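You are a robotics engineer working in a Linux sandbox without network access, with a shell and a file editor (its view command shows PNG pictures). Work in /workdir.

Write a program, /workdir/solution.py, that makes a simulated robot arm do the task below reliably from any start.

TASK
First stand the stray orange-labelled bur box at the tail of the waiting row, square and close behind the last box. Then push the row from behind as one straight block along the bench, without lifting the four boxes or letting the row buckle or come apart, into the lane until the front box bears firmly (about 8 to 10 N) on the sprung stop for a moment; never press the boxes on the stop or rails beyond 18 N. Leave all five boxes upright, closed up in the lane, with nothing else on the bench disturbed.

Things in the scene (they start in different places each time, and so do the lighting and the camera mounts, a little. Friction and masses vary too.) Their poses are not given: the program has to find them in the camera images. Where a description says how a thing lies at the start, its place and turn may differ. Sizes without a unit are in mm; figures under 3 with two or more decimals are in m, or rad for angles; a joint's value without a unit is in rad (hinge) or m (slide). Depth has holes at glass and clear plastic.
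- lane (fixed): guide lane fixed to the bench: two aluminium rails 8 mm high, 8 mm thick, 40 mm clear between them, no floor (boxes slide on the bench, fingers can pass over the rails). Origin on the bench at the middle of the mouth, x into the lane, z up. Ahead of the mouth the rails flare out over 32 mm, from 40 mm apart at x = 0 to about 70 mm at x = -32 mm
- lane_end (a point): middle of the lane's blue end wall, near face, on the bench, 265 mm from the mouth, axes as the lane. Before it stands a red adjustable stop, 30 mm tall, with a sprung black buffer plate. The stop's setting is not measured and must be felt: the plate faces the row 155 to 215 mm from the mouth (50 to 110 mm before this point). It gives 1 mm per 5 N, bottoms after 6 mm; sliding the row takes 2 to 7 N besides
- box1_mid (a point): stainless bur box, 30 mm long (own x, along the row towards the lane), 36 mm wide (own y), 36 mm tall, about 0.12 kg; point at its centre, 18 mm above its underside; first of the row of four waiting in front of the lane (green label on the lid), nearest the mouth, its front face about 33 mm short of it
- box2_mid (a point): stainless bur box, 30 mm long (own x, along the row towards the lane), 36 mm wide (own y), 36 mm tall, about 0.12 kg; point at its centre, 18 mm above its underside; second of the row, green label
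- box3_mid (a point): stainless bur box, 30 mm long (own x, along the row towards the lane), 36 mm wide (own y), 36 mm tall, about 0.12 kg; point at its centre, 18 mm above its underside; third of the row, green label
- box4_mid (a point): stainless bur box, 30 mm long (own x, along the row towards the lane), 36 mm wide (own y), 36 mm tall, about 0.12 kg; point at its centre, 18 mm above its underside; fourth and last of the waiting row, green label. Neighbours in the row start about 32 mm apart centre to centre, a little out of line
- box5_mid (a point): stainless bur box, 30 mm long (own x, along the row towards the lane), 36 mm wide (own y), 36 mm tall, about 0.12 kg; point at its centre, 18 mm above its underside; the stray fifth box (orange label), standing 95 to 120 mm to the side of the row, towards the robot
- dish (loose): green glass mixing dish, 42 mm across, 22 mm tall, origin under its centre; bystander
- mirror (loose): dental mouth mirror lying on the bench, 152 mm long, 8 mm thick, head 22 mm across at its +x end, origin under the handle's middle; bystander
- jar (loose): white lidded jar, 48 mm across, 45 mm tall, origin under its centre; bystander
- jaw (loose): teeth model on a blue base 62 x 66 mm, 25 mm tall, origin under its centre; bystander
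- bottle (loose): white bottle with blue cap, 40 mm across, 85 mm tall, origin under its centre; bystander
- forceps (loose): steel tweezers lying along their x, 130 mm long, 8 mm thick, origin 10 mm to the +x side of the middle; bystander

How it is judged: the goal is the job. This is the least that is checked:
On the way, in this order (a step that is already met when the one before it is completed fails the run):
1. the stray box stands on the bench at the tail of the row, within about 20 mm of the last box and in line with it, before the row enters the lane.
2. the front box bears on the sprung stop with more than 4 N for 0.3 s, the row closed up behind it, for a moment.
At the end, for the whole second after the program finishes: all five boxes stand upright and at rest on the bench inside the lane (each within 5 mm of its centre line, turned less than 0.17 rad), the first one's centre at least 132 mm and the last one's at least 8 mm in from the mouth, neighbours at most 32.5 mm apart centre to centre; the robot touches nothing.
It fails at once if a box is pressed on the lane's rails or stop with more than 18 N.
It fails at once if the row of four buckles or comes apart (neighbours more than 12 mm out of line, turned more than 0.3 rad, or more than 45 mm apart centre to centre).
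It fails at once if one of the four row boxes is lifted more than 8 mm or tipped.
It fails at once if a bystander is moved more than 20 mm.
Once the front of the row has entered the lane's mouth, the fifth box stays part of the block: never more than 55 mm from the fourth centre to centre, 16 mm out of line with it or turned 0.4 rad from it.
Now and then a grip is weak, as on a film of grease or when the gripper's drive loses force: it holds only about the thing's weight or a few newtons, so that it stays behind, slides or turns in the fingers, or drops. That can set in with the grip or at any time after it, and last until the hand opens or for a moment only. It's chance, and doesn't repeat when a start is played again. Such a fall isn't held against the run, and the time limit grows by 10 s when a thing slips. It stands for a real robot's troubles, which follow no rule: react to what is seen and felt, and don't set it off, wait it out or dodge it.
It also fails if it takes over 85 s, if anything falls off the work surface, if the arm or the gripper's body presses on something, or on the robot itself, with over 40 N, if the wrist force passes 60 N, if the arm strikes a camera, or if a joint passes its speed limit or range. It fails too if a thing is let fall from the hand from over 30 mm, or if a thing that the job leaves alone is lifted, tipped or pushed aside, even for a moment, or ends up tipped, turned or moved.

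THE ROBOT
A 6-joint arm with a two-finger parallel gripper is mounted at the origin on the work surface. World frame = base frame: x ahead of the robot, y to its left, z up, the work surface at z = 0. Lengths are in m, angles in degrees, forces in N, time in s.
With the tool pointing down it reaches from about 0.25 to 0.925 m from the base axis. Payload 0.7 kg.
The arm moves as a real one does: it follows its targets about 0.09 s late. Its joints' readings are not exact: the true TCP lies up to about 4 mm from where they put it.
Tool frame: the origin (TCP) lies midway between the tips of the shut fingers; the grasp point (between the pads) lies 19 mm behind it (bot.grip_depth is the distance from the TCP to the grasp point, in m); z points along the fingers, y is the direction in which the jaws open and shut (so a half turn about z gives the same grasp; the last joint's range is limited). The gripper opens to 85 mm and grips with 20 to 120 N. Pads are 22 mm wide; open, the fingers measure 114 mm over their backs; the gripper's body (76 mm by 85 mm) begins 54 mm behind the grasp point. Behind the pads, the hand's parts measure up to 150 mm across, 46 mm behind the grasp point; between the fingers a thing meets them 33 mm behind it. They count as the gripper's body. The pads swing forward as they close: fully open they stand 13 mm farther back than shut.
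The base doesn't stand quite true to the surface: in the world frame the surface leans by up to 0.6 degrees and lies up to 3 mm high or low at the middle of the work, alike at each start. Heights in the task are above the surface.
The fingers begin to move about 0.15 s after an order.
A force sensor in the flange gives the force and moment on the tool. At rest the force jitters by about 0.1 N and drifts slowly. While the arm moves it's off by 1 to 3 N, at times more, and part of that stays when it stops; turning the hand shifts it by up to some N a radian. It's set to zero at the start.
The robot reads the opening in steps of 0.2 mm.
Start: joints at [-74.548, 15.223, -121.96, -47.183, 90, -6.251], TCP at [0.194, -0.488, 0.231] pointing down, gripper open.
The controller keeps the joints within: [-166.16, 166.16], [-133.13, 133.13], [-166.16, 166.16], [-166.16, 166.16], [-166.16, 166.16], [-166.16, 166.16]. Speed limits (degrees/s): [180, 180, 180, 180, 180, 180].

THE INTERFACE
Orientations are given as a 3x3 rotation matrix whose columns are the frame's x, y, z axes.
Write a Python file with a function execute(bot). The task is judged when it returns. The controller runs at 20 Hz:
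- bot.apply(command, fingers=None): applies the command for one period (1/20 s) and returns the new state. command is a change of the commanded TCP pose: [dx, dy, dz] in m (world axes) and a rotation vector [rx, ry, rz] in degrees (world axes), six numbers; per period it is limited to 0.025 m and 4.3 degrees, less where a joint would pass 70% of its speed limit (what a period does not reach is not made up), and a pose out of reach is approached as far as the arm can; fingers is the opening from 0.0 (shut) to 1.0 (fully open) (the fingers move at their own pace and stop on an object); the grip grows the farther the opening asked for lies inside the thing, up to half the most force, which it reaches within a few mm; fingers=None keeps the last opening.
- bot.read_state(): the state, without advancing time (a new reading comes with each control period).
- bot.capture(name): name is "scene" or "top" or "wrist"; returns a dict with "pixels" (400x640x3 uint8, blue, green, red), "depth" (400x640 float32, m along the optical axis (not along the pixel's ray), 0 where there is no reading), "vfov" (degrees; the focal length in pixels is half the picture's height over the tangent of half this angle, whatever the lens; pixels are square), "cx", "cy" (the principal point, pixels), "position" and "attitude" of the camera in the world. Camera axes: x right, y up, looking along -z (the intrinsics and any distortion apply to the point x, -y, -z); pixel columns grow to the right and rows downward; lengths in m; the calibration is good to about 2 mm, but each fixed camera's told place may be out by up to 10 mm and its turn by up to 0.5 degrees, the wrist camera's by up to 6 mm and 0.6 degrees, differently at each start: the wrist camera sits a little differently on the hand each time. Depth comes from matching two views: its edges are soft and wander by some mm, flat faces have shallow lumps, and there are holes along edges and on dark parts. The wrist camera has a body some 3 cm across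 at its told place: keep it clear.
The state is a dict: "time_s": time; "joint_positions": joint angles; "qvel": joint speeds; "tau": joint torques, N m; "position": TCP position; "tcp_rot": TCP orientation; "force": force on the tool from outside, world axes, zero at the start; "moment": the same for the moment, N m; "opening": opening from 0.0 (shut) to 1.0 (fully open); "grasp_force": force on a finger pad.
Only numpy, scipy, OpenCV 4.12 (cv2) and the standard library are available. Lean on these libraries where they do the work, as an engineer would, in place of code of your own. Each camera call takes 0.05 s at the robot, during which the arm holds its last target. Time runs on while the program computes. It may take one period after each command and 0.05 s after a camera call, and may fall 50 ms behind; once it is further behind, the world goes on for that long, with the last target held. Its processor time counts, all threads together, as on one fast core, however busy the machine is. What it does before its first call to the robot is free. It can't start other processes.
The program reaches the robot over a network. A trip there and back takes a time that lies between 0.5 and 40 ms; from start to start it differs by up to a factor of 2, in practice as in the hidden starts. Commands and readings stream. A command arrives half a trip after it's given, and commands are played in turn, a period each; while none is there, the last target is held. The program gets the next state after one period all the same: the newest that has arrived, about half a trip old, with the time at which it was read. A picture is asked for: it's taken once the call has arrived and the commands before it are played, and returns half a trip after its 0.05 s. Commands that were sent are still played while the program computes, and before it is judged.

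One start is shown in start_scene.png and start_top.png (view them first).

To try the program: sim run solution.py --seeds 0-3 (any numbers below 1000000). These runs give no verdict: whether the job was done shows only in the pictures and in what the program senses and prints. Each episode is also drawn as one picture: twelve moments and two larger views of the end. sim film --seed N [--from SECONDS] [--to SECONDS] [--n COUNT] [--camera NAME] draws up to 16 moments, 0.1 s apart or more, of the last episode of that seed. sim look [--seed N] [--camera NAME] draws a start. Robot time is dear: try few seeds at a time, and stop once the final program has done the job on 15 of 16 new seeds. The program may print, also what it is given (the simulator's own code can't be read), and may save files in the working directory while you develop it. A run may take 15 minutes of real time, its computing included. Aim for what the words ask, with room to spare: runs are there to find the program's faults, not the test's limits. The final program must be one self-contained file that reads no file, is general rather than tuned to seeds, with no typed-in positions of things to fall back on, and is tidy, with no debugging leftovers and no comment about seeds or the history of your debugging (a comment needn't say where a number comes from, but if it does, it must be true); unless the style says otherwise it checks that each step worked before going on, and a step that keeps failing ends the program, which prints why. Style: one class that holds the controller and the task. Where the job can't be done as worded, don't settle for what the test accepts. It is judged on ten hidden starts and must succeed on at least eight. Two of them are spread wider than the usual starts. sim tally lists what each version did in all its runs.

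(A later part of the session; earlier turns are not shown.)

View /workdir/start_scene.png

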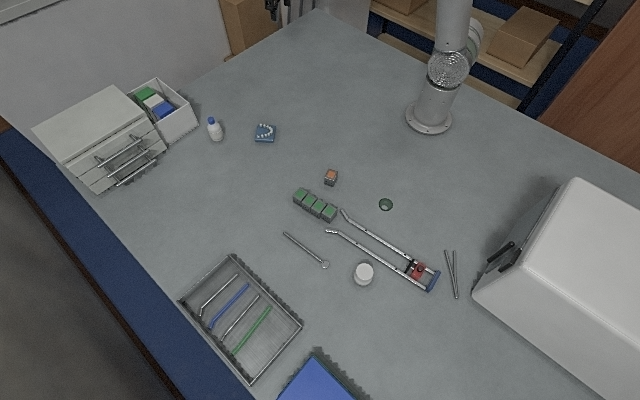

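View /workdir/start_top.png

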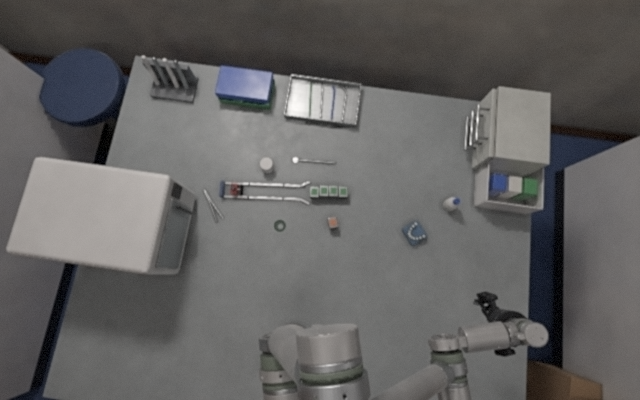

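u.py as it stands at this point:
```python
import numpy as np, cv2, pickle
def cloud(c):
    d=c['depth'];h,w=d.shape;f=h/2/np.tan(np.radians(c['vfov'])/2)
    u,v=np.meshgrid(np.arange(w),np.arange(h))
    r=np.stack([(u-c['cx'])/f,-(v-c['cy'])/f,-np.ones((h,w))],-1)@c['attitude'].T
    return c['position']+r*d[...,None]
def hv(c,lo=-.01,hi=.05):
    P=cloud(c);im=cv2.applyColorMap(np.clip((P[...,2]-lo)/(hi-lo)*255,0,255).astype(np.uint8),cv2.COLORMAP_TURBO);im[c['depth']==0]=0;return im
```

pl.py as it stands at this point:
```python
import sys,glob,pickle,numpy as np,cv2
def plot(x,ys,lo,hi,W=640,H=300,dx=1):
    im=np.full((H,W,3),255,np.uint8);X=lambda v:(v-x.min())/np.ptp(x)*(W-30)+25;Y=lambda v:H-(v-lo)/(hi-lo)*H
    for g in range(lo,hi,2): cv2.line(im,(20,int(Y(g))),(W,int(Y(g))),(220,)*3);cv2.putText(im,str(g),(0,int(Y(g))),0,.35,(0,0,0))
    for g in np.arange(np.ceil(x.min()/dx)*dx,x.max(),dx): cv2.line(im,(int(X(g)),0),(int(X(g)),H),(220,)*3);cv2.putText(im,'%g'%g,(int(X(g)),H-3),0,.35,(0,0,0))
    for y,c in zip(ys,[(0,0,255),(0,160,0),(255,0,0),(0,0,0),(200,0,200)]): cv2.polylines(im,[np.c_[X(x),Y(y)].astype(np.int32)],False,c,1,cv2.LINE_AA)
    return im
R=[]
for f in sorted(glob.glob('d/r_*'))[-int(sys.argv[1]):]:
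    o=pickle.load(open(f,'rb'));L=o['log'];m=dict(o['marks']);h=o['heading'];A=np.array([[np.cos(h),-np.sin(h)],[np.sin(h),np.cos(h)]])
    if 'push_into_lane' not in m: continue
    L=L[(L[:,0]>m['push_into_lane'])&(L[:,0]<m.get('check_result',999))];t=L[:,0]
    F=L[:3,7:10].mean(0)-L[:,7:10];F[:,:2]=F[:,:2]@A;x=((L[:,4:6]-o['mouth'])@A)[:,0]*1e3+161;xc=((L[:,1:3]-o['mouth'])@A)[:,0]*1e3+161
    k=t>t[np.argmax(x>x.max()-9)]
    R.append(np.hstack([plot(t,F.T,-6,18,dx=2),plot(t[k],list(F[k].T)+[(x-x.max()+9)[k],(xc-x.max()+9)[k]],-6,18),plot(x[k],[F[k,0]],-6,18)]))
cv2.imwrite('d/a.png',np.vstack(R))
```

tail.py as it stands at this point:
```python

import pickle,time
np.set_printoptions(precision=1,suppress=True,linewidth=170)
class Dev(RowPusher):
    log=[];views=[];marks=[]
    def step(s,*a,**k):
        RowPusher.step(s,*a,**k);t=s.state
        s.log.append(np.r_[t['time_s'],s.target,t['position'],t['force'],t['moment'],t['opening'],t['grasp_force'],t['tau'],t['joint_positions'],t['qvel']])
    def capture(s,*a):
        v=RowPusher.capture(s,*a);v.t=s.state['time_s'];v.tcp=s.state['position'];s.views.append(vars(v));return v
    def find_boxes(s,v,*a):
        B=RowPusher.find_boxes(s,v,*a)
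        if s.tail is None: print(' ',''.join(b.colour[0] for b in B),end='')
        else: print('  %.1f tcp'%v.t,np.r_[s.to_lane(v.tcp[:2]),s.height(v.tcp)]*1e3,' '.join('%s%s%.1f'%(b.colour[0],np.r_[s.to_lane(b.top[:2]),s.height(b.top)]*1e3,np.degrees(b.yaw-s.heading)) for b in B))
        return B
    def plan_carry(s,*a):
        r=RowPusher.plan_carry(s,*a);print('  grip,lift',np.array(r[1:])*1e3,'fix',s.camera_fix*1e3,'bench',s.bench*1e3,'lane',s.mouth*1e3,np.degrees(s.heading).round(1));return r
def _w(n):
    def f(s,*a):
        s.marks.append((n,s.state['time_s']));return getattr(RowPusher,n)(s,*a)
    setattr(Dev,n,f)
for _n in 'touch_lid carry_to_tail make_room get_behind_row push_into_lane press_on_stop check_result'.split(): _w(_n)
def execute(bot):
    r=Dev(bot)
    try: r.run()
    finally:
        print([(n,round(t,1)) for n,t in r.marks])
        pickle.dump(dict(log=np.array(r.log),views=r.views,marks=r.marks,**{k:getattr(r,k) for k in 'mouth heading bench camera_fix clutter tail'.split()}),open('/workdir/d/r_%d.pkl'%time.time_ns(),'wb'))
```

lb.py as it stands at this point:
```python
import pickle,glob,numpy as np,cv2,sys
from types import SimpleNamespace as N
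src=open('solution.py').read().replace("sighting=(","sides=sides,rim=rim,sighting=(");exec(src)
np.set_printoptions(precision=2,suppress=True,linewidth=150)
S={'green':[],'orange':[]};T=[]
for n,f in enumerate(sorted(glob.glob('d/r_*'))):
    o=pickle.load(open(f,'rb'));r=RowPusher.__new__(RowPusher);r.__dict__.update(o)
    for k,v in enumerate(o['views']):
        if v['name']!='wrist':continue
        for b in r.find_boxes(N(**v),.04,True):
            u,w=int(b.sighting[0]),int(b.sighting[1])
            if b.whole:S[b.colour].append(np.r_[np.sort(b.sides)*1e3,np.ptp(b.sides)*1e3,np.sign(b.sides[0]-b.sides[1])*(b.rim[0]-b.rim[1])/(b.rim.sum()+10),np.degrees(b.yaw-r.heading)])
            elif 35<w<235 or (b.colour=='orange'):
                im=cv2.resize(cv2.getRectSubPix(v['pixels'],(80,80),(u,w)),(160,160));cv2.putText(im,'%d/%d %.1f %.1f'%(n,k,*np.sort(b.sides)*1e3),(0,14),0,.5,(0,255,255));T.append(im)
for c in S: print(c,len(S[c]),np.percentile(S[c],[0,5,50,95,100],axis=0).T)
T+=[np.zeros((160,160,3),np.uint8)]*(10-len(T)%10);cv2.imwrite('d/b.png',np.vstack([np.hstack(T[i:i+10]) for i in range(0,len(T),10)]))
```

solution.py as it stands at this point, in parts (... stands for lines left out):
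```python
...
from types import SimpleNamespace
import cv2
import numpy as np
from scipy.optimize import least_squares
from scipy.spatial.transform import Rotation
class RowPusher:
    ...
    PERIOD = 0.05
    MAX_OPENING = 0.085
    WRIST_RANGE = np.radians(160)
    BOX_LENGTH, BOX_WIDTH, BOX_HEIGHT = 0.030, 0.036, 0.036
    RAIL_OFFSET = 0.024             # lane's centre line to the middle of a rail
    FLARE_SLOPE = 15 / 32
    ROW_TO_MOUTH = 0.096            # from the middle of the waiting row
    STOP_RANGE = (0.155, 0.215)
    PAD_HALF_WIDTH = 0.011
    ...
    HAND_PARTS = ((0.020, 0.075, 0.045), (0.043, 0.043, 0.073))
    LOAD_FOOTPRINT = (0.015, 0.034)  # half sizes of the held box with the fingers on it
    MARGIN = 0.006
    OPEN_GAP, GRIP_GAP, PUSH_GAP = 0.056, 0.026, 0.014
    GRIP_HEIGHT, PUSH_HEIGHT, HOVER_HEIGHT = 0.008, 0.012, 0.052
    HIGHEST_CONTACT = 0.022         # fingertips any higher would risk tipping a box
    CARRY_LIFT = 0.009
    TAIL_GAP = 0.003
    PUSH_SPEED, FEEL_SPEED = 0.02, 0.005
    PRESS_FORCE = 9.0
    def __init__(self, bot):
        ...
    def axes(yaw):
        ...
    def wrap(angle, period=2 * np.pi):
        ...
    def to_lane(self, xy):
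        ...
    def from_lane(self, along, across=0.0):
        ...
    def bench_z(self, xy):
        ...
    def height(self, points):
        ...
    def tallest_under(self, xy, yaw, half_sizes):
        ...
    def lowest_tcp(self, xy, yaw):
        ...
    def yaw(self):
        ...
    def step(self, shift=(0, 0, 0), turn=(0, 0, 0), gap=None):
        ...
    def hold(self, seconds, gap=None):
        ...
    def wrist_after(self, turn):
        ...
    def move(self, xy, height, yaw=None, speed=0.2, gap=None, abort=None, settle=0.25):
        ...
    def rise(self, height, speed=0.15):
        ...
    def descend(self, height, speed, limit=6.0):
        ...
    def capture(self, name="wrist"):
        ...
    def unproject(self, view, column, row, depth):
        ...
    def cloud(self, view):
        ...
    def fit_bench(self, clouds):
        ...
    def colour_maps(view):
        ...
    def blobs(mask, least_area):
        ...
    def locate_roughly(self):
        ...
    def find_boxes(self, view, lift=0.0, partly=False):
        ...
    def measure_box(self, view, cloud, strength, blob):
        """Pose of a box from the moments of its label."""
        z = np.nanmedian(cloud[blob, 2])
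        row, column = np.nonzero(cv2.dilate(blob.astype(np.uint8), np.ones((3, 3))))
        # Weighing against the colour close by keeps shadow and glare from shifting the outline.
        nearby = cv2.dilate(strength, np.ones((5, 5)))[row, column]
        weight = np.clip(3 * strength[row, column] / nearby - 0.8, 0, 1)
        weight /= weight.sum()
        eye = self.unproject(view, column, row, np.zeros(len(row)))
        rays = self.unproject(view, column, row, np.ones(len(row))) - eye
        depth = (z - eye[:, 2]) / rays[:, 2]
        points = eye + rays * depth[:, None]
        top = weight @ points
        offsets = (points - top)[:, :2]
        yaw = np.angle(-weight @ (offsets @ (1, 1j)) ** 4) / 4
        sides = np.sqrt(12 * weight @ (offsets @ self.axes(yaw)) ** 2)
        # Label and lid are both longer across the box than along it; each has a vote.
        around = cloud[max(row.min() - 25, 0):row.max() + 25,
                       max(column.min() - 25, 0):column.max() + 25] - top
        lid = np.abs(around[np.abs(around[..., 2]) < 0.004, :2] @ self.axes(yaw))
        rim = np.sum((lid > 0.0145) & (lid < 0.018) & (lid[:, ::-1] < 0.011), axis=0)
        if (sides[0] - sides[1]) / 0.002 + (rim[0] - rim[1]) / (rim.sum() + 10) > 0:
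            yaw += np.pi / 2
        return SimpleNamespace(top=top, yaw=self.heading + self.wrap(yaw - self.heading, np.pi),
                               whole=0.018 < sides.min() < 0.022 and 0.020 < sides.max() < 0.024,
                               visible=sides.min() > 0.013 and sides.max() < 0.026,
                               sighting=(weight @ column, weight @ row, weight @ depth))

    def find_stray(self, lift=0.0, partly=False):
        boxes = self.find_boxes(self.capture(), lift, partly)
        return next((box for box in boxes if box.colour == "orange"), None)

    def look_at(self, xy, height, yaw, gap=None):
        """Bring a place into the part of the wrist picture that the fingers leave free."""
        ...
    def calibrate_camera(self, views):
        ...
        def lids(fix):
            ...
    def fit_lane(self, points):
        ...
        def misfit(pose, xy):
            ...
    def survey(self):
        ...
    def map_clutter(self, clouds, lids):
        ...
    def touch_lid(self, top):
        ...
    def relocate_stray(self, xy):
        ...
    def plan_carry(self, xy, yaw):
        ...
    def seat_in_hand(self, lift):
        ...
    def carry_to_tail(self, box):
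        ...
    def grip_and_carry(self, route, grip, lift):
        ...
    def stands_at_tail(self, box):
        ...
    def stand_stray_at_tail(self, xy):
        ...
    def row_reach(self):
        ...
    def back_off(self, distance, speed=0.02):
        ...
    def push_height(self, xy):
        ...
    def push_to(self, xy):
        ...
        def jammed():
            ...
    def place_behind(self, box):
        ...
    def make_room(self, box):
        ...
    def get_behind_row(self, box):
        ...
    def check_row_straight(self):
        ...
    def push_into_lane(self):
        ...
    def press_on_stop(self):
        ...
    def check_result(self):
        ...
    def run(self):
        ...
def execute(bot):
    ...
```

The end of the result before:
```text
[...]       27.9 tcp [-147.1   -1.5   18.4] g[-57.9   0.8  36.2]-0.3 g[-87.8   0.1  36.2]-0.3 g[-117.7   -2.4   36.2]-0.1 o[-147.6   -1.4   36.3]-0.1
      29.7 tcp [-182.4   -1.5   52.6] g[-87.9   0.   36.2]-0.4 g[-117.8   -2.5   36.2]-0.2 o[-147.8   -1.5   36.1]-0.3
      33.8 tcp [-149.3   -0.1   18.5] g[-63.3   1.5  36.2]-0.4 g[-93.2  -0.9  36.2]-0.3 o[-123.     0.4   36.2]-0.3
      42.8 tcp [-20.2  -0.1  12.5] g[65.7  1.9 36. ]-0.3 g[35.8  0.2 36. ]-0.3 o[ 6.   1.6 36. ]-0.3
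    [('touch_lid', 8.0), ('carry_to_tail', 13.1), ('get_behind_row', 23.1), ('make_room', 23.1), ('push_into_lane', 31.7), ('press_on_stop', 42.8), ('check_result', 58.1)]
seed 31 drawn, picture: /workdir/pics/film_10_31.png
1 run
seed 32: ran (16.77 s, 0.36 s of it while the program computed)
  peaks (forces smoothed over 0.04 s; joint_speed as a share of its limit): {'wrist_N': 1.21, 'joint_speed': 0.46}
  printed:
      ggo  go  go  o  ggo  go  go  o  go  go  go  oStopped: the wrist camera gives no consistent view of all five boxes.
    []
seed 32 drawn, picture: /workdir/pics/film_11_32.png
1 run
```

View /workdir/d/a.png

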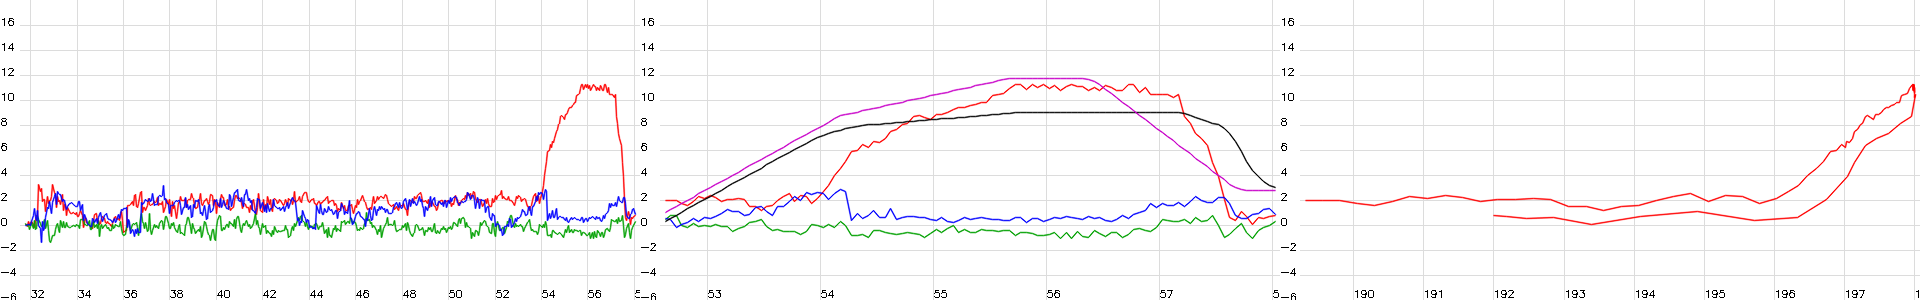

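```bash
cd /workdir; sed -i 's/def find_boxes(s,v,\*a)/def find_boxes(s,v,*a,**k)/; s/RowPusher.find_boxes(s,v,\*a)/RowPusher.find_boxes(s,v,*a,**k)/' tail.py; python3 lb.py; python3 -c "
from u import *
import glob
from solution import *
o=pickle.load(open(sorted(glob.glob('d/r_*'))[-1],'rb'));V=o['views'][:3]
cv2.imwrite('d/a.png',np.vstack([np.hstack([v['pixels'] for v in V]),np.hstack([cv2.applyColorMap(np.clip(RowPusher.colour_maps(SimpleNamespace(**v))['green']*4+40,0,255).astype(np.uint8),cv2.COLORMAP_TURBO) for v in V])]))
p=V[1]['pixels'];print(np.median(p.reshape(-1,3),axis=0))"
```

View /workdir/d/a.png

View /workdir/d/b.png

```text
green 245 [[ 18.3   19.67  20.44  21.4   21.96]
 [ 20.94  21.53  22.34  23.21  23.99]
 [  0.23   1.42   1.9    2.15   3.71]
 [ -0.44  -0.23   0.4    0.89   0.97]
 [-84.29  -1.57   0.09   1.91  42.44]]
orange 82 [[18.99 19.5  20.33 21.32 21.6 ]
 [20.42 21.31 22.11 23.38 23.68]
 [ 1.27  1.41  1.73  2.3   3.71]
 [-0.03  0.    0.72  0.92  0.95]
 [-7.13 -6.61  0.18 20.91 21.85]]
[116. 117. 122.]
```

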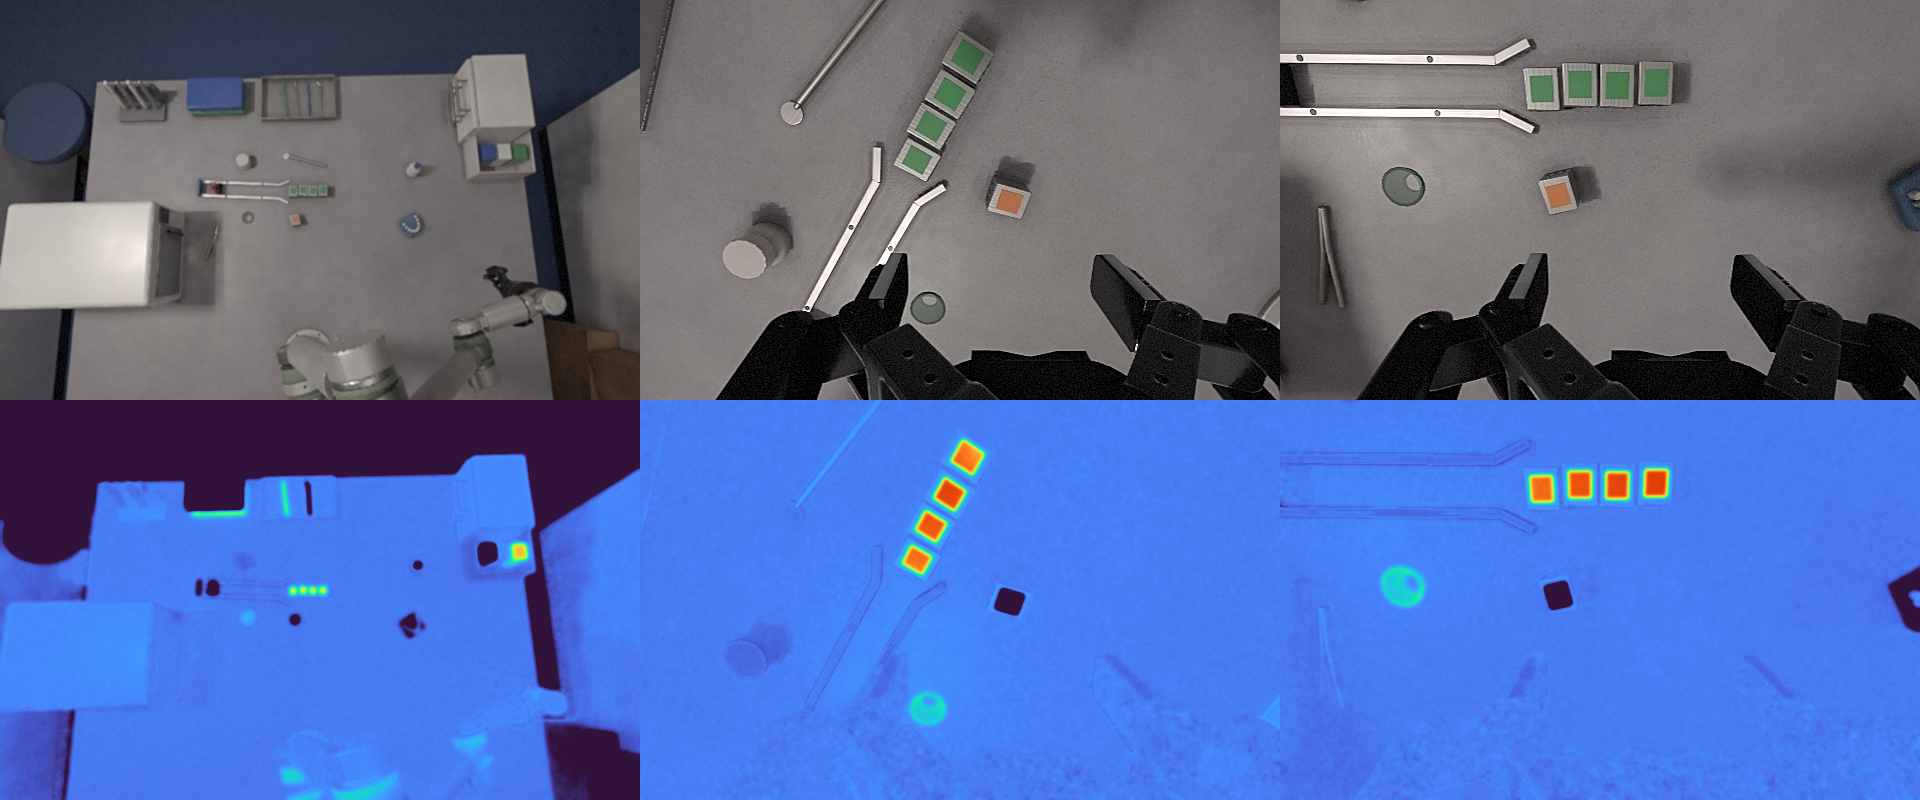

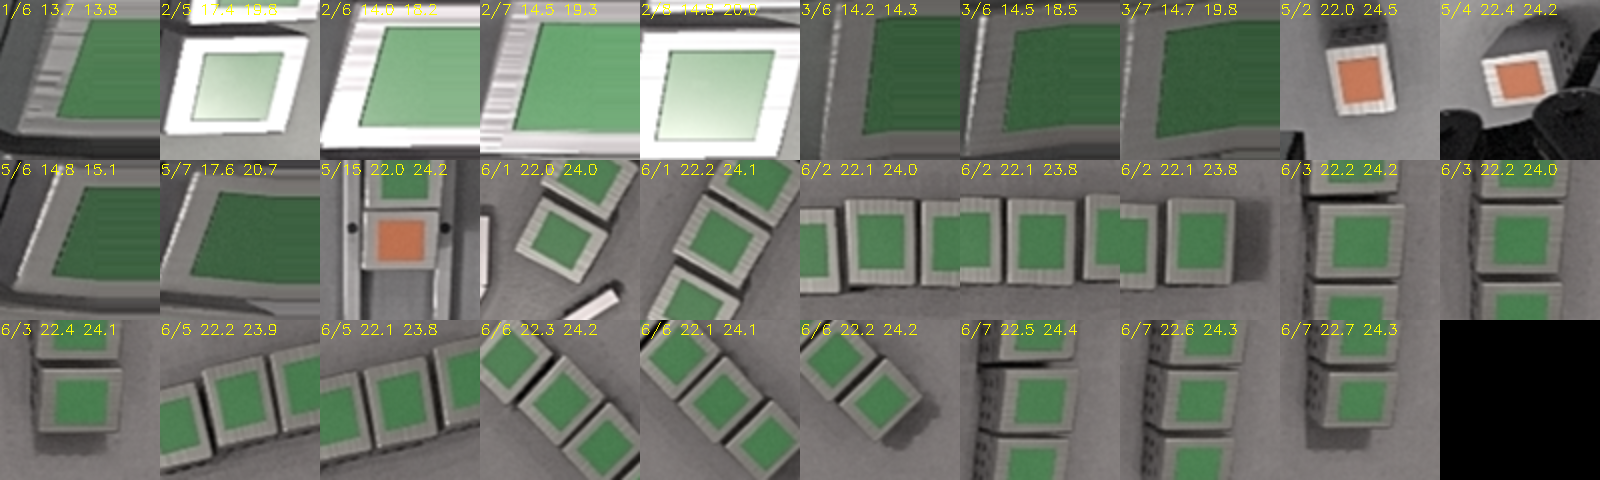

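```bash
cd /workdir; python3 - <<'E'
s=open('solution.py').read()
def rep(a,b):
    global s
    assert s.count(a)==1,a
    s=s.replace(a,b)
rep("cv2.dilate(strength, np.ones((5, 5)))","cv2.dilate(strength, np.ones((9, 9)))")
rep("/ nearby - 0.8","/ nearby - 0.9")
rep('''        yaw = np.angle(-weight @ (offsets @ (1, 1j)) ** 4) / 4
''','''        fourth = (offsets @ (1, 1j)) ** 4
        yaw = np.angle(-weight @ fourth) / 4
        squareness = abs(weight @ fourth) / (weight @ np.abs(fourth))   # 3/7 for a sharp square
''')
i=s.index("        return SimpleNamespace(top=top");j=s.index("    def find_stray")
s=s[:i]+'''        cut_off = blob[[0, -1]].any() or blob[:, [0, -1]].any()
        visible = sides.min() > 0.013 and sides.max() < 0.028
        whole = (visible and not cut_off and squareness > 0.22
                 and sides.min() > 0.0175 and np.ptp(sides) < 0.0035)
        return SimpleNamespace(top=top, yaw=self.heading + self.wrap(yaw - self.heading, np.pi),
                               visible=visible, whole=whole,
                               sighting=(weight @ column, weight @ row, weight @ depth))

'''+s[j:]
open('solution.py','w').write(s)
E
sed -i 's/sides=sides,rim=rim,/sides=sides,rim=rim,sq=squareness,/; s/np.degrees(b.yaw-r.heading)\])/np.degrees(b.yaw-r.heading),b.sq])/' lb.py; python3 lb.py
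cat > off2.py <<'E'
import pickle,glob,numpy as np
from types import SimpleNamespace as N
from solution import RowPusher
np.set_printoptions(precision=1,suppress=True,linewidth=150)
for f in sorted(glob.glob('d/r_*')):
    o=pickle.load(open(f,'rb'));r=RowPusher.__new__(RowPusher);r.__dict__.update(o);r.camera_fix=np.zeros(7)
    V=[N(**v) for v in o['views'][1:5]];r.fit_bench([r.cloud(v) for v in V])
    print([''.join(b.colour[0] for b in r.find_boxes(v)) for v in V],r.calibrate_camera(V) is not None,r.camera_fix*1e3)
E
python3 off2.py
```

```text
green 262 [[18.69 19.11 19.87 20.49 20.99]
 [20.45 20.89 21.78 22.37 22.79]
 [ 1.1   1.55  1.91  2.04  2.83]
 [-0.44 -0.24  0.41  0.89  0.97]
 [-1.79 -1.35  0.1   1.74  2.19]
 [ 0.26  0.31  0.36  0.4   0.41]]
orange 83 [[18.26 18.74 19.79 20.33 20.65]
 [19.76 20.51 21.57 22.01 22.46]
 [ 1.13  1.32  1.78  2.25  2.35]
 [-0.02 -0.    0.71  0.93  0.95]
 [-6.96 -6.3   0.28 21.   21.41]
 [ 0.32  0.33  0.39  0.41  0.42]]
['ggggo', 'ggggo', 'ggggo', 'ggg'] True [ 2.   4.4  0.1  1.1  0.5 -7.3 -7.7]
['ggggo', 'ggggo', 'ggggo', 'gggg'] True [ 2.9 -2.   0.1  0.8 -4.1 -9.5 -2.5]
['ggggo', 'ggggo', 'ggggo', 'gggg'] True [ 3.   3.7  0.  -5.2 -3.2 -8.  -0.4]
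['ggggo', 'ggggo', 'ggggo', 'gggg'] True [ 4.4 -0.2  0.   0.8  9.7 -2.3 -3. ]
['ggggo', 'ggggo', 'ggggo', 'gggg'] True [-3.7  1.6  0.  -1.   4.7  2.8  0.1]
['ggggo', 'ggggo', 'ggggo', 'gggo'] True [-3.2 -3.1 -0.   0.1  8.6  2.7 -4. ]
['ggggo', 'ggggo', 'ggggo', 'gggg'] True [-0.7  0.3 -0.  -0.8 -3.1  1.8 -1.9]
```

```bash
cd /workdir; sed -i 's/squareness > 0.22/squareness > 0.2/' solution.py; cat solution.py tail.py > dev.py; sim run dev.py --seeds 32-35 | cut -c1-200; python3 pl.py 4
```

```bash
cd /workdir; sed -n '335,$p' solution.py
```

View /workdir/d/a.png

```text
seed 32: ran (61.47 s, 0.25 s of it while the program computed)
  peaks (forces smoothed over 0.04 s; joint_speed as a share of its limit): {'wrist_N': 10.29, 'joint_speed': 0.46}
  printed:
      ggggo  ggggo  ggggo  gggg  13.6 tcp [-93.9  97.1  53.4] g[-47.2   2.8  36.4]1.3 g[-80.   -1.   36.6]0.4 g[-111.9   -0.5   36.6]-0.2 o[-58.1  98.1  36.5]14.2
      grip,lift [8. 9.] fix [-0.7  0.3  1.6 -0.8 -3.1  1.8 -1.9] bench [-5.6 -3.9  4.1] lane [523.9  89.6] 86.7
      16.4 tcp [-58.3  97.8   8.4] g[-45.7   2.2  36.6]0.4 o[-58.   97.9  36.8]13.8
      17.1 tcp [-58.3  96.2  18.2] g[-46.4   2.4  36.6]-0.2 g[-78.6   2.2  37.4]13.8 o[-57.8  96.4  36.7]13.9
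    The box slipped in the fingers; setting it down to grip it again.
      19.5 tcp [-92.7  98.1  52.5] g[-47.2   2.8  36.4]1.2 g[-80.   -1.   36.6]0.5 g[-111.9   -0.4   36.6]-0.4 o[-57.9  97.7  36.6]13.9
      grip,lift [8. 9.] fix [-0.7  0.3  1.6 -0.8 -3.1  1.8 -1.9] bench [-5.6 -3.9  4.1] lane [523.9  89.6] 86.7
      22.3 tcp [-58.2  97.4   8.4] g[-45.8   2.2  36.6]0.3 o[-57.8  97.5  36.7]13.9
      23.0 tcp [-58.2  96.   18.1] g[-46.5   2.4  36.5]0.0 g[-78.9   2.5  37.3]12.8 o[-57.8  96.2  46.3]13.8
      25.1 tcp [-185.3   67.9   17.5] g[-83.3  -1.5  36.6]1.8 g[-111.9   -0.9   36.6]-0.3 g[-145.    -3.    36.7]0.5 o[-184.9   68.    45.8]-0.1
      26.6 tcp [-185.3   -1.9   18.6] g[-83.3  -1.8  36.5]0.7 g[-111.8   -1.1   36.5]-0.4 g[-144.9   -3.3   36.6]0.4 o[-184.9   -2.    47.3]-0.1
      30.1 tcp [-214.3   -1.1   52.7] g[-111.9   -1.2   36.5]-0.5 g[-145.    -3.3   36.5]0.4 o[-178.1   -1.3   36.5]0.1
      36.0 tcp [-149.2   -0.1   12.5] g[-63.2   1.   36.5]-0.4 g[-93.1  -0.8  36.4]-0.3 o[-123.     0.6   36.5]-0.3
      43.4 tcp [-20.3  -0.   12.5] g[65.7  0.9 36.2]-0.3 g[35.8 -0.7 36.2]-0.3 o[ 5.9  0.6 36.3]-0.3
      60.2 tcp [ 69.4   0.1 170.5] g[180.9   0.9  35.6]0.0 g[151.1  -0.2  35.9]-0.1 g[121.2   0.7  35.8]-0.4 g[91.3 -1.  35.7]-0.1 o[61.5 -0.1 35.9]0.4
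    Done: five boxes stand closed up in the lane.
    [('touch_lid', 8.1), ('carry_to_tail', 13.6), ('carry_to_tail', 19.5), ('get_behind_row', 30.1), ('push_into_lane', 32.2), ('press_on_stop', 43.4), ('check_result', 58.3)]
seed 33: ran (53.86 s, 0.26 s of it while the program computed)
  peaks (forces smoothed over 0.04 s; joint_speed as a share of its limit): {'wrist_N': 10.31, 'joint_speed': 0.45}
  printed:
      ggggo  ggggo  ggggo  gggg  13.2 tcp [-168.1  114.7   52.3] g[-79.5  -1.3  36.7]-1.4 g[-112.    -2.6   36.7]1.2 g[-144.7    0.4   36.7]-0.1 o[-132.3  114.1   36.6]19.7
      grip,lift [8. 9.] fix [-5.  -0.8 -1.8 -4.1 -3.1  1.1 -3.8] bench [-5.  -4.8  3.7] lane [564.4  98.8] 85.3
      16.1 tcp [-132.5  113.9    8.4] g[-112.3   -1.1   36.9]7.2 o[-132.3  114.2   36.8]19.7
      16.7 tcp [-132.7  112.5   18.1] g[-82.2   4.2  36.8]78.2 g[-111.9   -2.6   36.8]0.7 o[-132.5  112.9   46.5]19.7
      18.8 tcp [-185.    68.    17.5] g[-84.8  -1.6  36.6]44.5 g[-111.9   -2.9   36.6]1.2 g[-144.6    0.2   36.6]-0.1 o[-184.7   68.2   45.9]-0.1
      20.2 tcp [-184.9   -0.    17.5] g[-84.8  -1.9  36.4]-44.9 g[-111.9   -3.2   36.4]0.9 g[-144.6   -0.2   36.4]-0.3 o[-184.6    0.2   46. ]-0.1
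      23.7 tcp [-214.    -0.2   53.1] g[-111.9   -3.4   36.4]1.0 g[-144.6   -0.3   36.4]-0.4 o[-177.8   -0.1   36.3]0.2
      29.4 tcp [-149.2   -0.1   12.6] g[-63.1  -2.8  36.3]-0.3 g[-93.    0.   36.4]-0.3 o[-122.9   -0.3   36.4]-0.4
      36.7 tcp [-20.3  -0.1  12.5] g[65.8 -1.7 36.2]-0.3 g[35.8  0.3 36.2]-0.3 o[ 6.  -0.2 36.2]-0.3
      52.6 tcp [ 64.1   0.1 170.6] g[175.6   1.3  36. ]-0.6 g[145.7  -0.6  36.2]0.2 g[115.8  -2.   35.9]-0.1 g[85.9 -0.1 36. ]0.1 o[56.  -0.6 35.9]-0.3
    Done: five boxes stand closed up in the lane.
    [('touch_lid', 8.2), ('carry_to_tail', 13.2), ('get_behind_row', 23.7), ('push_into_lane', 25.8), ('press_on_stop', 36.7), ('check_result', 50.7)]
seed 34: ran (52.12 s, 0.25 s of it while the program computed)
  peaks (forces smoothed over 0.04 s; joint_speed as a share of its limit): {'wrist_N': 10.07, 'joint_speed': 0.46}
  printed:
      ggggo  ggggo  ggggo  gggg  13.1 tcp [-147.   109.3   52.3] g[-46.6   2.4  36.4]0.3 g[-78.8   2.5  36.5]1.1 g[-111.9    2.2   36.5]1.5 g[-144.3   -0.8   36.5]-1.0 o[-110.6  109.3   36.4]-10.0
      grip,lift [8. 9.] fix [ 3.4  3.7  0.2 -1.1  7.6 -4.  -0.1] bench [-4.7 -4.5  3.6] lane [536.1  -1.7] 93.1
      15.9 tcp [-110.9  109.2    8.4] g[-78.8   5.4  36.6]-88.9 g[-111.9    3.4   36.6]-87.1 g[-144.2    0.3   36.6]0.7 o[-110.4  109.3   36.6]-10.2
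      16.6 tcp [-111.4  108.    18. ] g[-46.5   2.4  36.5]0.3 g[-78.6   2.5  36.6]1.1 g[-111.7    2.1   36.6]1.9 g[-144.1   -0.7   36.6]-1.3 o[-110.9  108.2   46.2]-10.1
      18.2 tcp [-184.7   67.8   17.8] g[-80.4   2.3  36.4]1.3 g[-112.     2.    36.4]1.6 g[-144.5   -0.9   36.4]-1.2 o[-184.1   68.1   46. ]0.0
      19.7 tcp [-184.7   -0.6   17.4] g[-80.4   2.   36.2]1.0 g[-112.3    1.7   36.2]1.6 g[-144.7   -1.1   36.2]-1.4 o[-184.2   -0.3   45.6]0.1
      23.1 tcp [-213.7   -0.5   52.6] g[-112.4    1.7   36.2]1.5 g[-144.8   -1.2   36.2]-1.4 o[-177.7   -0.4   36.2]0.2
      28.9 tcp [-149.2   -0.1   12.5] g[-63.2   1.9  36.2]-0.2 g[-93.2  -0.3  36.2]-0.3 o[-122.8    1.4   36.2]-0.1
      36.2 tcp [-20.2  -0.1  12.5] g[65.7  1.8 36.2]0.0 g[35.8 -0.2 36.1]-0.3 o[ 6.1  1.4 36.1]-0.0
      50.8 tcp [ 57.9   0.3 170.6] g[169.2   1.4  36. ]0.1 g[139.4   1.4  36. ]-0.1 g[109.5   1.5  36. ]-0.1 g[79.6 -0.5 35.9]0.2 o[49.8  1.3 36. ]-0.5
    Done: five boxes stand closed up in the lane.
    [('touch_lid', 7.8), ('carry_to_tail', 13.1), ('get_behind_row', 23.1), ('push_into_lane', 25.3), ('press_on_stop', 36.2), ('check_result', 49.0)]
seed 35: ran (47.07 s, 0.27 s of it while the program computed)
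  peaks (forces smoothed over 0.04 s; joint_speed as a share of its limit): {'wrist_N': 10.41, 'joint_speed': 0.45}
  printed:
      ggggo  ggggo  ggggo  gggg  12.7 tcp [-161.3  104.4   52.9] g[-47.7  -0.4  36.2]1.4 g[-79.2   1.7  36.3]1.8 g[-112.1   -3.2   36.3]-1.5 g[-144.2    0.2   36.3]0.9 o[-124.5  104.8   36.4]16.0
      grip,lift [8. 9.] fix [  3.6  -0.8  -4.8  -0.1  -1.2 -10.   -6.7] bench [-5.5 -3.9  3.9] lane [581.9  88.2] 98.8
      15.5 tcp [-124.9  104.6    8.4] g[-80.2   3.6  36.4]-82.4 g[-111.8   -3.2   36.4]-1.9 o[-124.6  104.7   36.5]15.7
      16.2 tcp [-125.2  103.8   17.9] g[-50.3   5.9  36.3]70.4 g[-79.2   1.8  36.4]1.8 g[-112.    -3.    36.4]-1.4 o[-124.9  103.9   46. ]15.9
      17.7 tcp [-184.7   68.    17.5] g[-79.8   1.6  36.3]1.6 g[-112.2   -3.5   36.3]-1.4 g[-144.3   -0.    36.3]0.8 o[-184.4   68.    45.6]-0.1
      19.2 tcp [-184.5    0.    17.4] g[-79.6   1.2  36.2]1.5 g[-112.3   -3.7   36.2]-1.4 g[-144.5   -0.3   36.3]0.8 o[-184.3   -0.    45.5]-0.3
      22.6 tcp [-213.5    0.4   52.6] g[-112.4   -3.7   36.2]-1.6 g[-144.5   -0.4   36.2]0.7 o[-177.5    0.2   36.2]0.3
      28.4 tcp [-149.2   -0.    12.5] g[-63.2  -3.6  36.1]-0.2 g[-93.1  -0.1  36.2]-0.4 o[-123.     1.4   36.2]-0.1
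      35.7 tcp [-20.2  -0.   12.5] g[65.8 -2.4 35.9]0.1 g[35.9  0.  36. ]-0.0 o[ 6.   1.4 36. ]0.2
      45.8 tcp [ 35.1   0.3 170.7] g[145.9  -0.6  35.8]-0.3 g[116.1   1.4  35.7]0.0 g[86.1 -2.2 35.8]-0.1 g[56.3  0.  35.9]-0.1 o[26.4  1.7 35.8]0.0
    Done: five boxes stand closed up in the lane.
    [('touch_lid', 8.2), ('carry_to_tail', 12.7), ('get_behind_row', 22.6), ('push_into_lane', 24.7), ('press_on_stop', 35.7), ('check_result', 43.9)]
seed 32 drawn, picture: /workdir/pics/film_15_32.png
seed 33 drawn, picture: /workdir/pics/film_15_33.png
seed 34 drawn, picture: /workdir/pics/film_15_34.png
seed 35 drawn, picture: /workdir/pics/film_15_35.png
4 run
```

```text
        sense = -np.sign(self.wrap(self.wrist_after(self.heading - self.yaw) + base_swing))
        # Each view: height, yaw short of the heading, and the place looked at (along, aside).
        tours = (((0.17, 2.6, -0.11, 0.04), (0.17, 1.57, -0.13, 0.04), (0.14, 0.0, -0.095, 0.03)),
                 ((0.21, 1.8, -0.08, 0.07), (0.21, 0.8, -0.10, 0.0), (0.19, 0.0, -0.10, 0.10)))
        views = []
        for tour in tours:
            for height, short_by, along, aside in tour:
                self.look_at(self.from_lane(along, robot_side * aside), height,
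                             self.heading - sense * short_by)
                views.append(self.capture())
            self.look_at(self.from_lane(0.06, -0.018), 0.17, self.heading)
            views.append(self.capture())
            self.fit_bench([self.cloud(view) for view in views])
            lids = self.calibrate_camera(views)
            if lids is not None:
                break
        else:
            raise RuntimeError("the wrist camera gives no consistent view of all five boxes")

        clouds = [self.cloud(view) for view in views]
        self.fit_bench(clouds)
        points = np.concatenate([cloud[self.height(cloud) > 0.004] for cloud in clouds])
        self.mouth = lids[:4, :2].mean(axis=0) + self.axes(self.heading)[:, 0] * self.ROW_TO_MOUTH
        self.fit_lane(points)
        last = self.to_lane(lids[3, :2])
        self.tail = np.array([last[0] - self.BOX_LENGTH - self.TAIL_GAP, last[1] / 2])
        self.map_clutter(clouds, lids)
        return lids[4]

    def map_clutter(self, clouds, lids):
        """Keep the raised points near the boxes that belong neither to them nor to the hand.

        Both are masked generously, as soft depth edges leave false points around them.
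        """
        kept = []
        for cloud in clouds:
            xy, height = cloud[::2, ::2, :2], self.height(cloud[::2, ::2])
            distance = np.linalg.norm(xy[:, :, None] - lids[:, :2], axis=3).min(axis=2)
            hand = cv2.dilate(np.uint8(height > 0.115), np.ones((11, 11)))
            boxes = cv2.dilate(np.uint8((distance < 0.026) & (height > 0.005)), np.ones((7, 7)))
            raised = cv2.erode(np.uint8(height > 0.005), np.ones((2, 2)))
            kept.append(np.dstack([xy, height])[(raised > hand + boxes) & (distance < 0.2)])
        self.clutter = np.concatenate(kept)

    # ------------------------------------------------------------- the stray box

    def touch_lid(self, top):
        """Feel the stray's lid with the fingertips to tie the camera's heights to the hand's."""
        self.move(top[:2], self.BOX_HEIGHT + 0.025, gap=0.004, speed=0.3, settle=0)
        self.move(top[:2], self.BOX_HEIGHT + 0.008)
        rest = self.hold(0.15)[2]
        if self.move(top[:2], self.BOX_HEIGHT - 0.010, speed=self.FEEL_SPEED,
                     abort=lambda: self.state["force"][2] - rest > 2.5):
            raise RuntimeError("the stray box's lid was not felt where it was seen")
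        error = self.state["position"][2] - top[2]
        self.step((0, 0, 0.002))
        self.bench[2] += error
        self.camera_fix[2] -= error
        self.rise(self.HOVER_HEIGHT)

    def relocate_stray(self, xy):
        """Measure the stray box from close by, backing off if it does not show."""
        for height, aside in ((self.HOVER_HEIGHT, 0.0), (0.11, 0.04), (0.18, -0.04)):
            self.look_at(xy + self.axes(self.heading) @ (0.015, aside), height, self.heading,
                         gap=self.OPEN_GAP)
            box = self.find_stray()
            if box is not None:
                return box
        raise RuntimeError("the stray box is not to be seen standing upright")

    def plan_carry(self, xy, yaw):
        """Waypoints round the row's tail, and the grip height and lift that clear the clutter."""
        across = self.to_lane(xy)[1]
        behind = self.tail[0] - 0.007
        route = [self.from_lane(behind, self.tail[1])]
        if abs(across) > 0.03:
            route.insert(0, self.from_lane(behind, np.clip(across, -0.068, 0.068)))
        poses = [(xy, angle) for angle in np.linspace(yaw, self.heading, 4)]
        for start, end in zip([xy] + route, route):
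            poses += [(place, self.heading) for place in np.linspace(start, end, 8)]
        grip = max(self.GRIP_HEIGHT, self.lowest_tcp(xy, yaw),
                   self.lowest_tcp(route[-1], self.heading))
        if grip > self.BOX_HEIGHT - 0.010:
            raise RuntimeError("the hand has no room to pick up or set down the stray box")
        lift = max(max(self.tallest_under(*pose, self.LOAD_FOOTPRINT) + self.CARRY_LIFT,
                       self.lowest_tcp(*pose) - grip) for pose in poses)
        return route, grip, lift

    def seat_in_hand(self, lift):
        """The held box's lid centre in the tool frame, or None if no box is held."""
        box = self.find_stray(lift, partly=True)
        if box is None or abs(self.state["opening"] * self.MAX_OPENING - self.BOX_WIDTH) > 0.004:
            return None
        return (box.top - self.state["position"]) @ self.state["tcp_rot"]

    def carry_to_tail(self, box):
        """One try at bringing the box to the tail. It ends with the hand open above the boxes."""
        yaw = box.yaw
        if abs(self.wrist_after(self.wrap(yaw - self.yaw))) > self.WRIST_RANGE:
            yaw -= np.pi * np.sign(yaw - self.heading)
        route, grip, lift = self.plan_carry(box.top[:2], yaw)
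        self.move(box.top[:2], self.HOVER_HEIGHT, yaw, gap=self.OPEN_GAP)
        arrived = self.descend(grip, speed=0.06) and self.grip_and_carry(route, grip, lift)
        self.hold(0.5, gap=self.OPEN_GAP)
        self.rise(self.HOVER_HEIGHT)
        return arrived

    def grip_and_carry(self, route, grip, lift):
        """Carry the box low over the bench, checking its seat in the fingers after every leg."""
        self.hold(0.8, gap=self.GRIP_GAP)
        first_seat = seat = self.seat_in_hand(0.0)
        if seat is None:
            return False
        way_back = []               # to the last place with bare bench below
        for xy, yaw in [(self.target[:2], self.yaw)] + [(xy, self.heading) for xy in route]:
            way_back.insert(0, self.target[:2])
            if abs(self.wrap(yaw - self.yaw)) > 0.3:
                self.move(self.target[:2], grip + lift, yaw, settle=0)
            self.move(xy, grip + lift, yaw, speed=0.1)
            if self.tallest_under(xy, yaw, self.LOAD_FOOTPRINT) == 0:
                way_back.clear()
            seat = self.seat_in_hand(lift)
            if seat is None or np.linalg.norm(seat - first_seat) > 0.003:
                print("The box slipped in the fingers; setting it down to grip it again.")
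                sunk = 0.0 if seat is None else np.clip(seat[2] - first_seat[2], 0, lift)
                for place in way_back:
                    self.move(place, grip + lift + sunk, speed=0.1)
                self.descend(grip + sunk, speed=0.015, limit=4.0)
                return False
        place = self.from_lane(*self.tail) - (self.target_rot @ seat)[:2]
        self.move(place, grip + lift, speed=0.05, settle=0.1)
        self.descend(grip + seat[2] - first_seat[2], speed=0.015, limit=4.0)
        return True

    def stands_at_tail(self, box):
        along, across = self.to_lane(box.top[:2]) - self.tail
        return abs(along) < 0.006 and abs(across) < 0.003 and abs(box.yaw - self.heading) < 0.07

    def stand_stray_at_tail(self, xy):
        box = self.relocate_stray(xy)
        for _ in range(4):
            self.carry_to_tail(box)
            box = self.relocate_stray(self.target[:2])
            if self.stands_at_tail(box):
                return box
        raise RuntimeError("the stray box could not be stood at the tail of the row")

    # ------------------------------------------------------------------ the push

    @property
    def row_reach(self):
        """From the TCP to the front face of the closed-up row."""
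        return self.PAD_HALF_WIDTH + 5 * self.BOX_LENGTH

    def back_off(self, distance, speed=0.02):
        self.move(self.target[:2] - self.axes(self.heading)[:, 0] * distance,
                  self.height(self.target), speed=speed)

    def push_height(self, xy):
        return max(self.PUSH_HEIGHT, self.lowest_tcp(xy, self.heading))

    def push_to(self, xy):
        """Push at the present height, easing off and trying again if the force shoots up."""
        rest = self.hold(0.15)
        forces = []

        def jammed():
            forces.append(np.linalg.norm((self.state["force"] - rest)[:2]))
            return forces[-1] > np.clip(np.median(forces[-20:]) + 6.0, 10.0, 15.0)

        for _ in range(3):
            through = self.move(xy, self.height(self.target), speed=self.PUSH_SPEED,
                                abort=jammed, settle=0.15)
            if not through:
                self.step(np.r_[-0.006 * self.axes(self.heading)[:, 0], 0])
                self.back_off(0.003)
                rest = self.hold(0.15)
            self.check_row_straight()
            if through:
                return
        raise RuntimeError("the row keeps jamming on its way into the lane")

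    def place_behind(self, box):
        """Where the TCP goes for the fingers to stand just behind a box."""
        setback = self.BOX_LENGTH / 2 + self.PAD_HALF_WIDTH + 0.005
        return box.top[:2] - self.axes(self.heading)[:, 0] * setback

    def make_room(self, box):
        """Hold the fifth box by its sides and push the row a little, still short of the mouth."""
        along, across = self.to_lane(box.top[:2])
        self.move(box.top[:2], self.HOVER_HEIGHT, self.heading, gap=self.OPEN_GAP)
        if self.descend(self.push_height(box.top[:2]), speed=0.06):
            self.hold(0.8, gap=self.GRIP_GAP)
            self.push_to(self.from_lane(max(along, -4.5 * self.BOX_LENGTH - 0.012), across))
        self.hold(0.5, gap=self.OPEN_GAP)
        self.rise(self.HOVER_HEIGHT)
        return self.relocate_stray(self.target[:2])

    def get_behind_row(self, box):
        """Lower the slightly parted fingers behind the fifth box, as a flat two-point pusher."""
        for _ in range(2):
            if self.push_height(self.place_behind(box)) > self.HIGHEST_CONTACT:
                box = self.make_room(box)
        xy = self.place_behind(box)
        self.move(xy, self.HOVER_HEIGHT, gap=self.PUSH_GAP, settle=0.5)
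        height = self.push_height(xy)
        if height > self.HIGHEST_CONTACT or not self.descend(height, speed=0.05):
            raise RuntimeError("there is no room for the hand behind the row")

    def check_row_straight(self):
        for box in self.find_boxes(self.capture()):
            skew = self.wrap(box.yaw - self.heading, np.pi / 2)
            if abs(self.to_lane(box.top[:2])[1]) > 0.012 or abs(skew) > 0.22:
                raise RuntimeError("the row is beginning to buckle")

    def push_into_lane(self):
        """Push until the front box is just short of the nearest setting of the stop."""
        for front in (0.012, self.STOP_RANGE[0] - 0.014):
            height = self.push_height(self.target[:2])
            if self.height(self.target) > height + 0.001:
                self.back_off(0.004)
                self.descend(height, speed=0.03)
            self.push_to(self.from_lane(front - self.row_reach))

    def press_on_stop(self):
        """Creep on until the force exceeds the row's sliding friction by the pressing force.

        The friction is read a few mm back along the way, which also cancels the sensor's offset.
        """
        way = self.axes(self.heading)[:, 0]
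        way = np.r_[way, way @ self.bench[:2]]
        fronts, forces = [], []
        load = 0.0
        while load < self.PRESS_FORCE - 0.4:    # the lagging arm adds the rest
            self.step(way * self.PERIOD * (0.002 if load > 1.5 else self.FEEL_SPEED))
            fronts.append(self.to_lane(self.state["position"][:2])[0] + self.row_reach)
            forces.append(-self.state["force"] @ way)
            if fronts[-1] > self.STOP_RANGE[1] + 0.008:
                raise RuntimeError("the stop was not felt within its range")
            behind = fronts[-1] - np.array(fronts)
            sliding = np.array(forces)[(behind > 0.003) & (behind < 0.008)]
            load = np.mean(forces[-3:]) - np.median(sliding if len(sliding) else forces[:12])
        self.hold(0.6)
        self.back_off(0.009, speed=0.007)
        if fronts[-1] < self.STOP_RANGE[0] - 0.005:
            raise RuntimeError("the row stuck short of the stop")

    def check_result(self):
        self.rise(self.HOVER_HEIGHT)
        middle = self.to_lane(self.target[:2])[0] + 0.09
        for height, aside in ((0.17, 0.0), (0.2, 0.06)):
            self.look_at(self.from_lane(middle, aside), height, self.heading, gap=self.MAX_OPENING)
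            boxes = self.find_boxes(self.capture(), partly=True)
            if len(boxes) == 5:
                break
        else:
            raise RuntimeError("five upright boxes are not to be seen in the lane")
        along, across = self.to_lane(np.array([box.top[:2] for box in boxes])).T
        if -np.diff(along).min() > 0.032 or np.abs(across).max() > 0.005 or along[-1] < 0.008:
            raise RuntimeError("the boxes are not closed up inside the lane")

    def run(self):
        try:
            self.locate_roughly()
            stray_top = self.survey()
            self.touch_lid(stray_top)
            box = self.stand_stray_at_tail(stray_top[:2])
            self.get_behind_row(box)
            self.push_into_lane()
            self.press_on_stop()
            self.check_result()
        except RuntimeError as reason:
            print(f"Stopped: {reason}.")
        else:
            print("Done: five boxes stand closed up in the lane.")


def execute(bot):
    RowPusher(bot).run()
```

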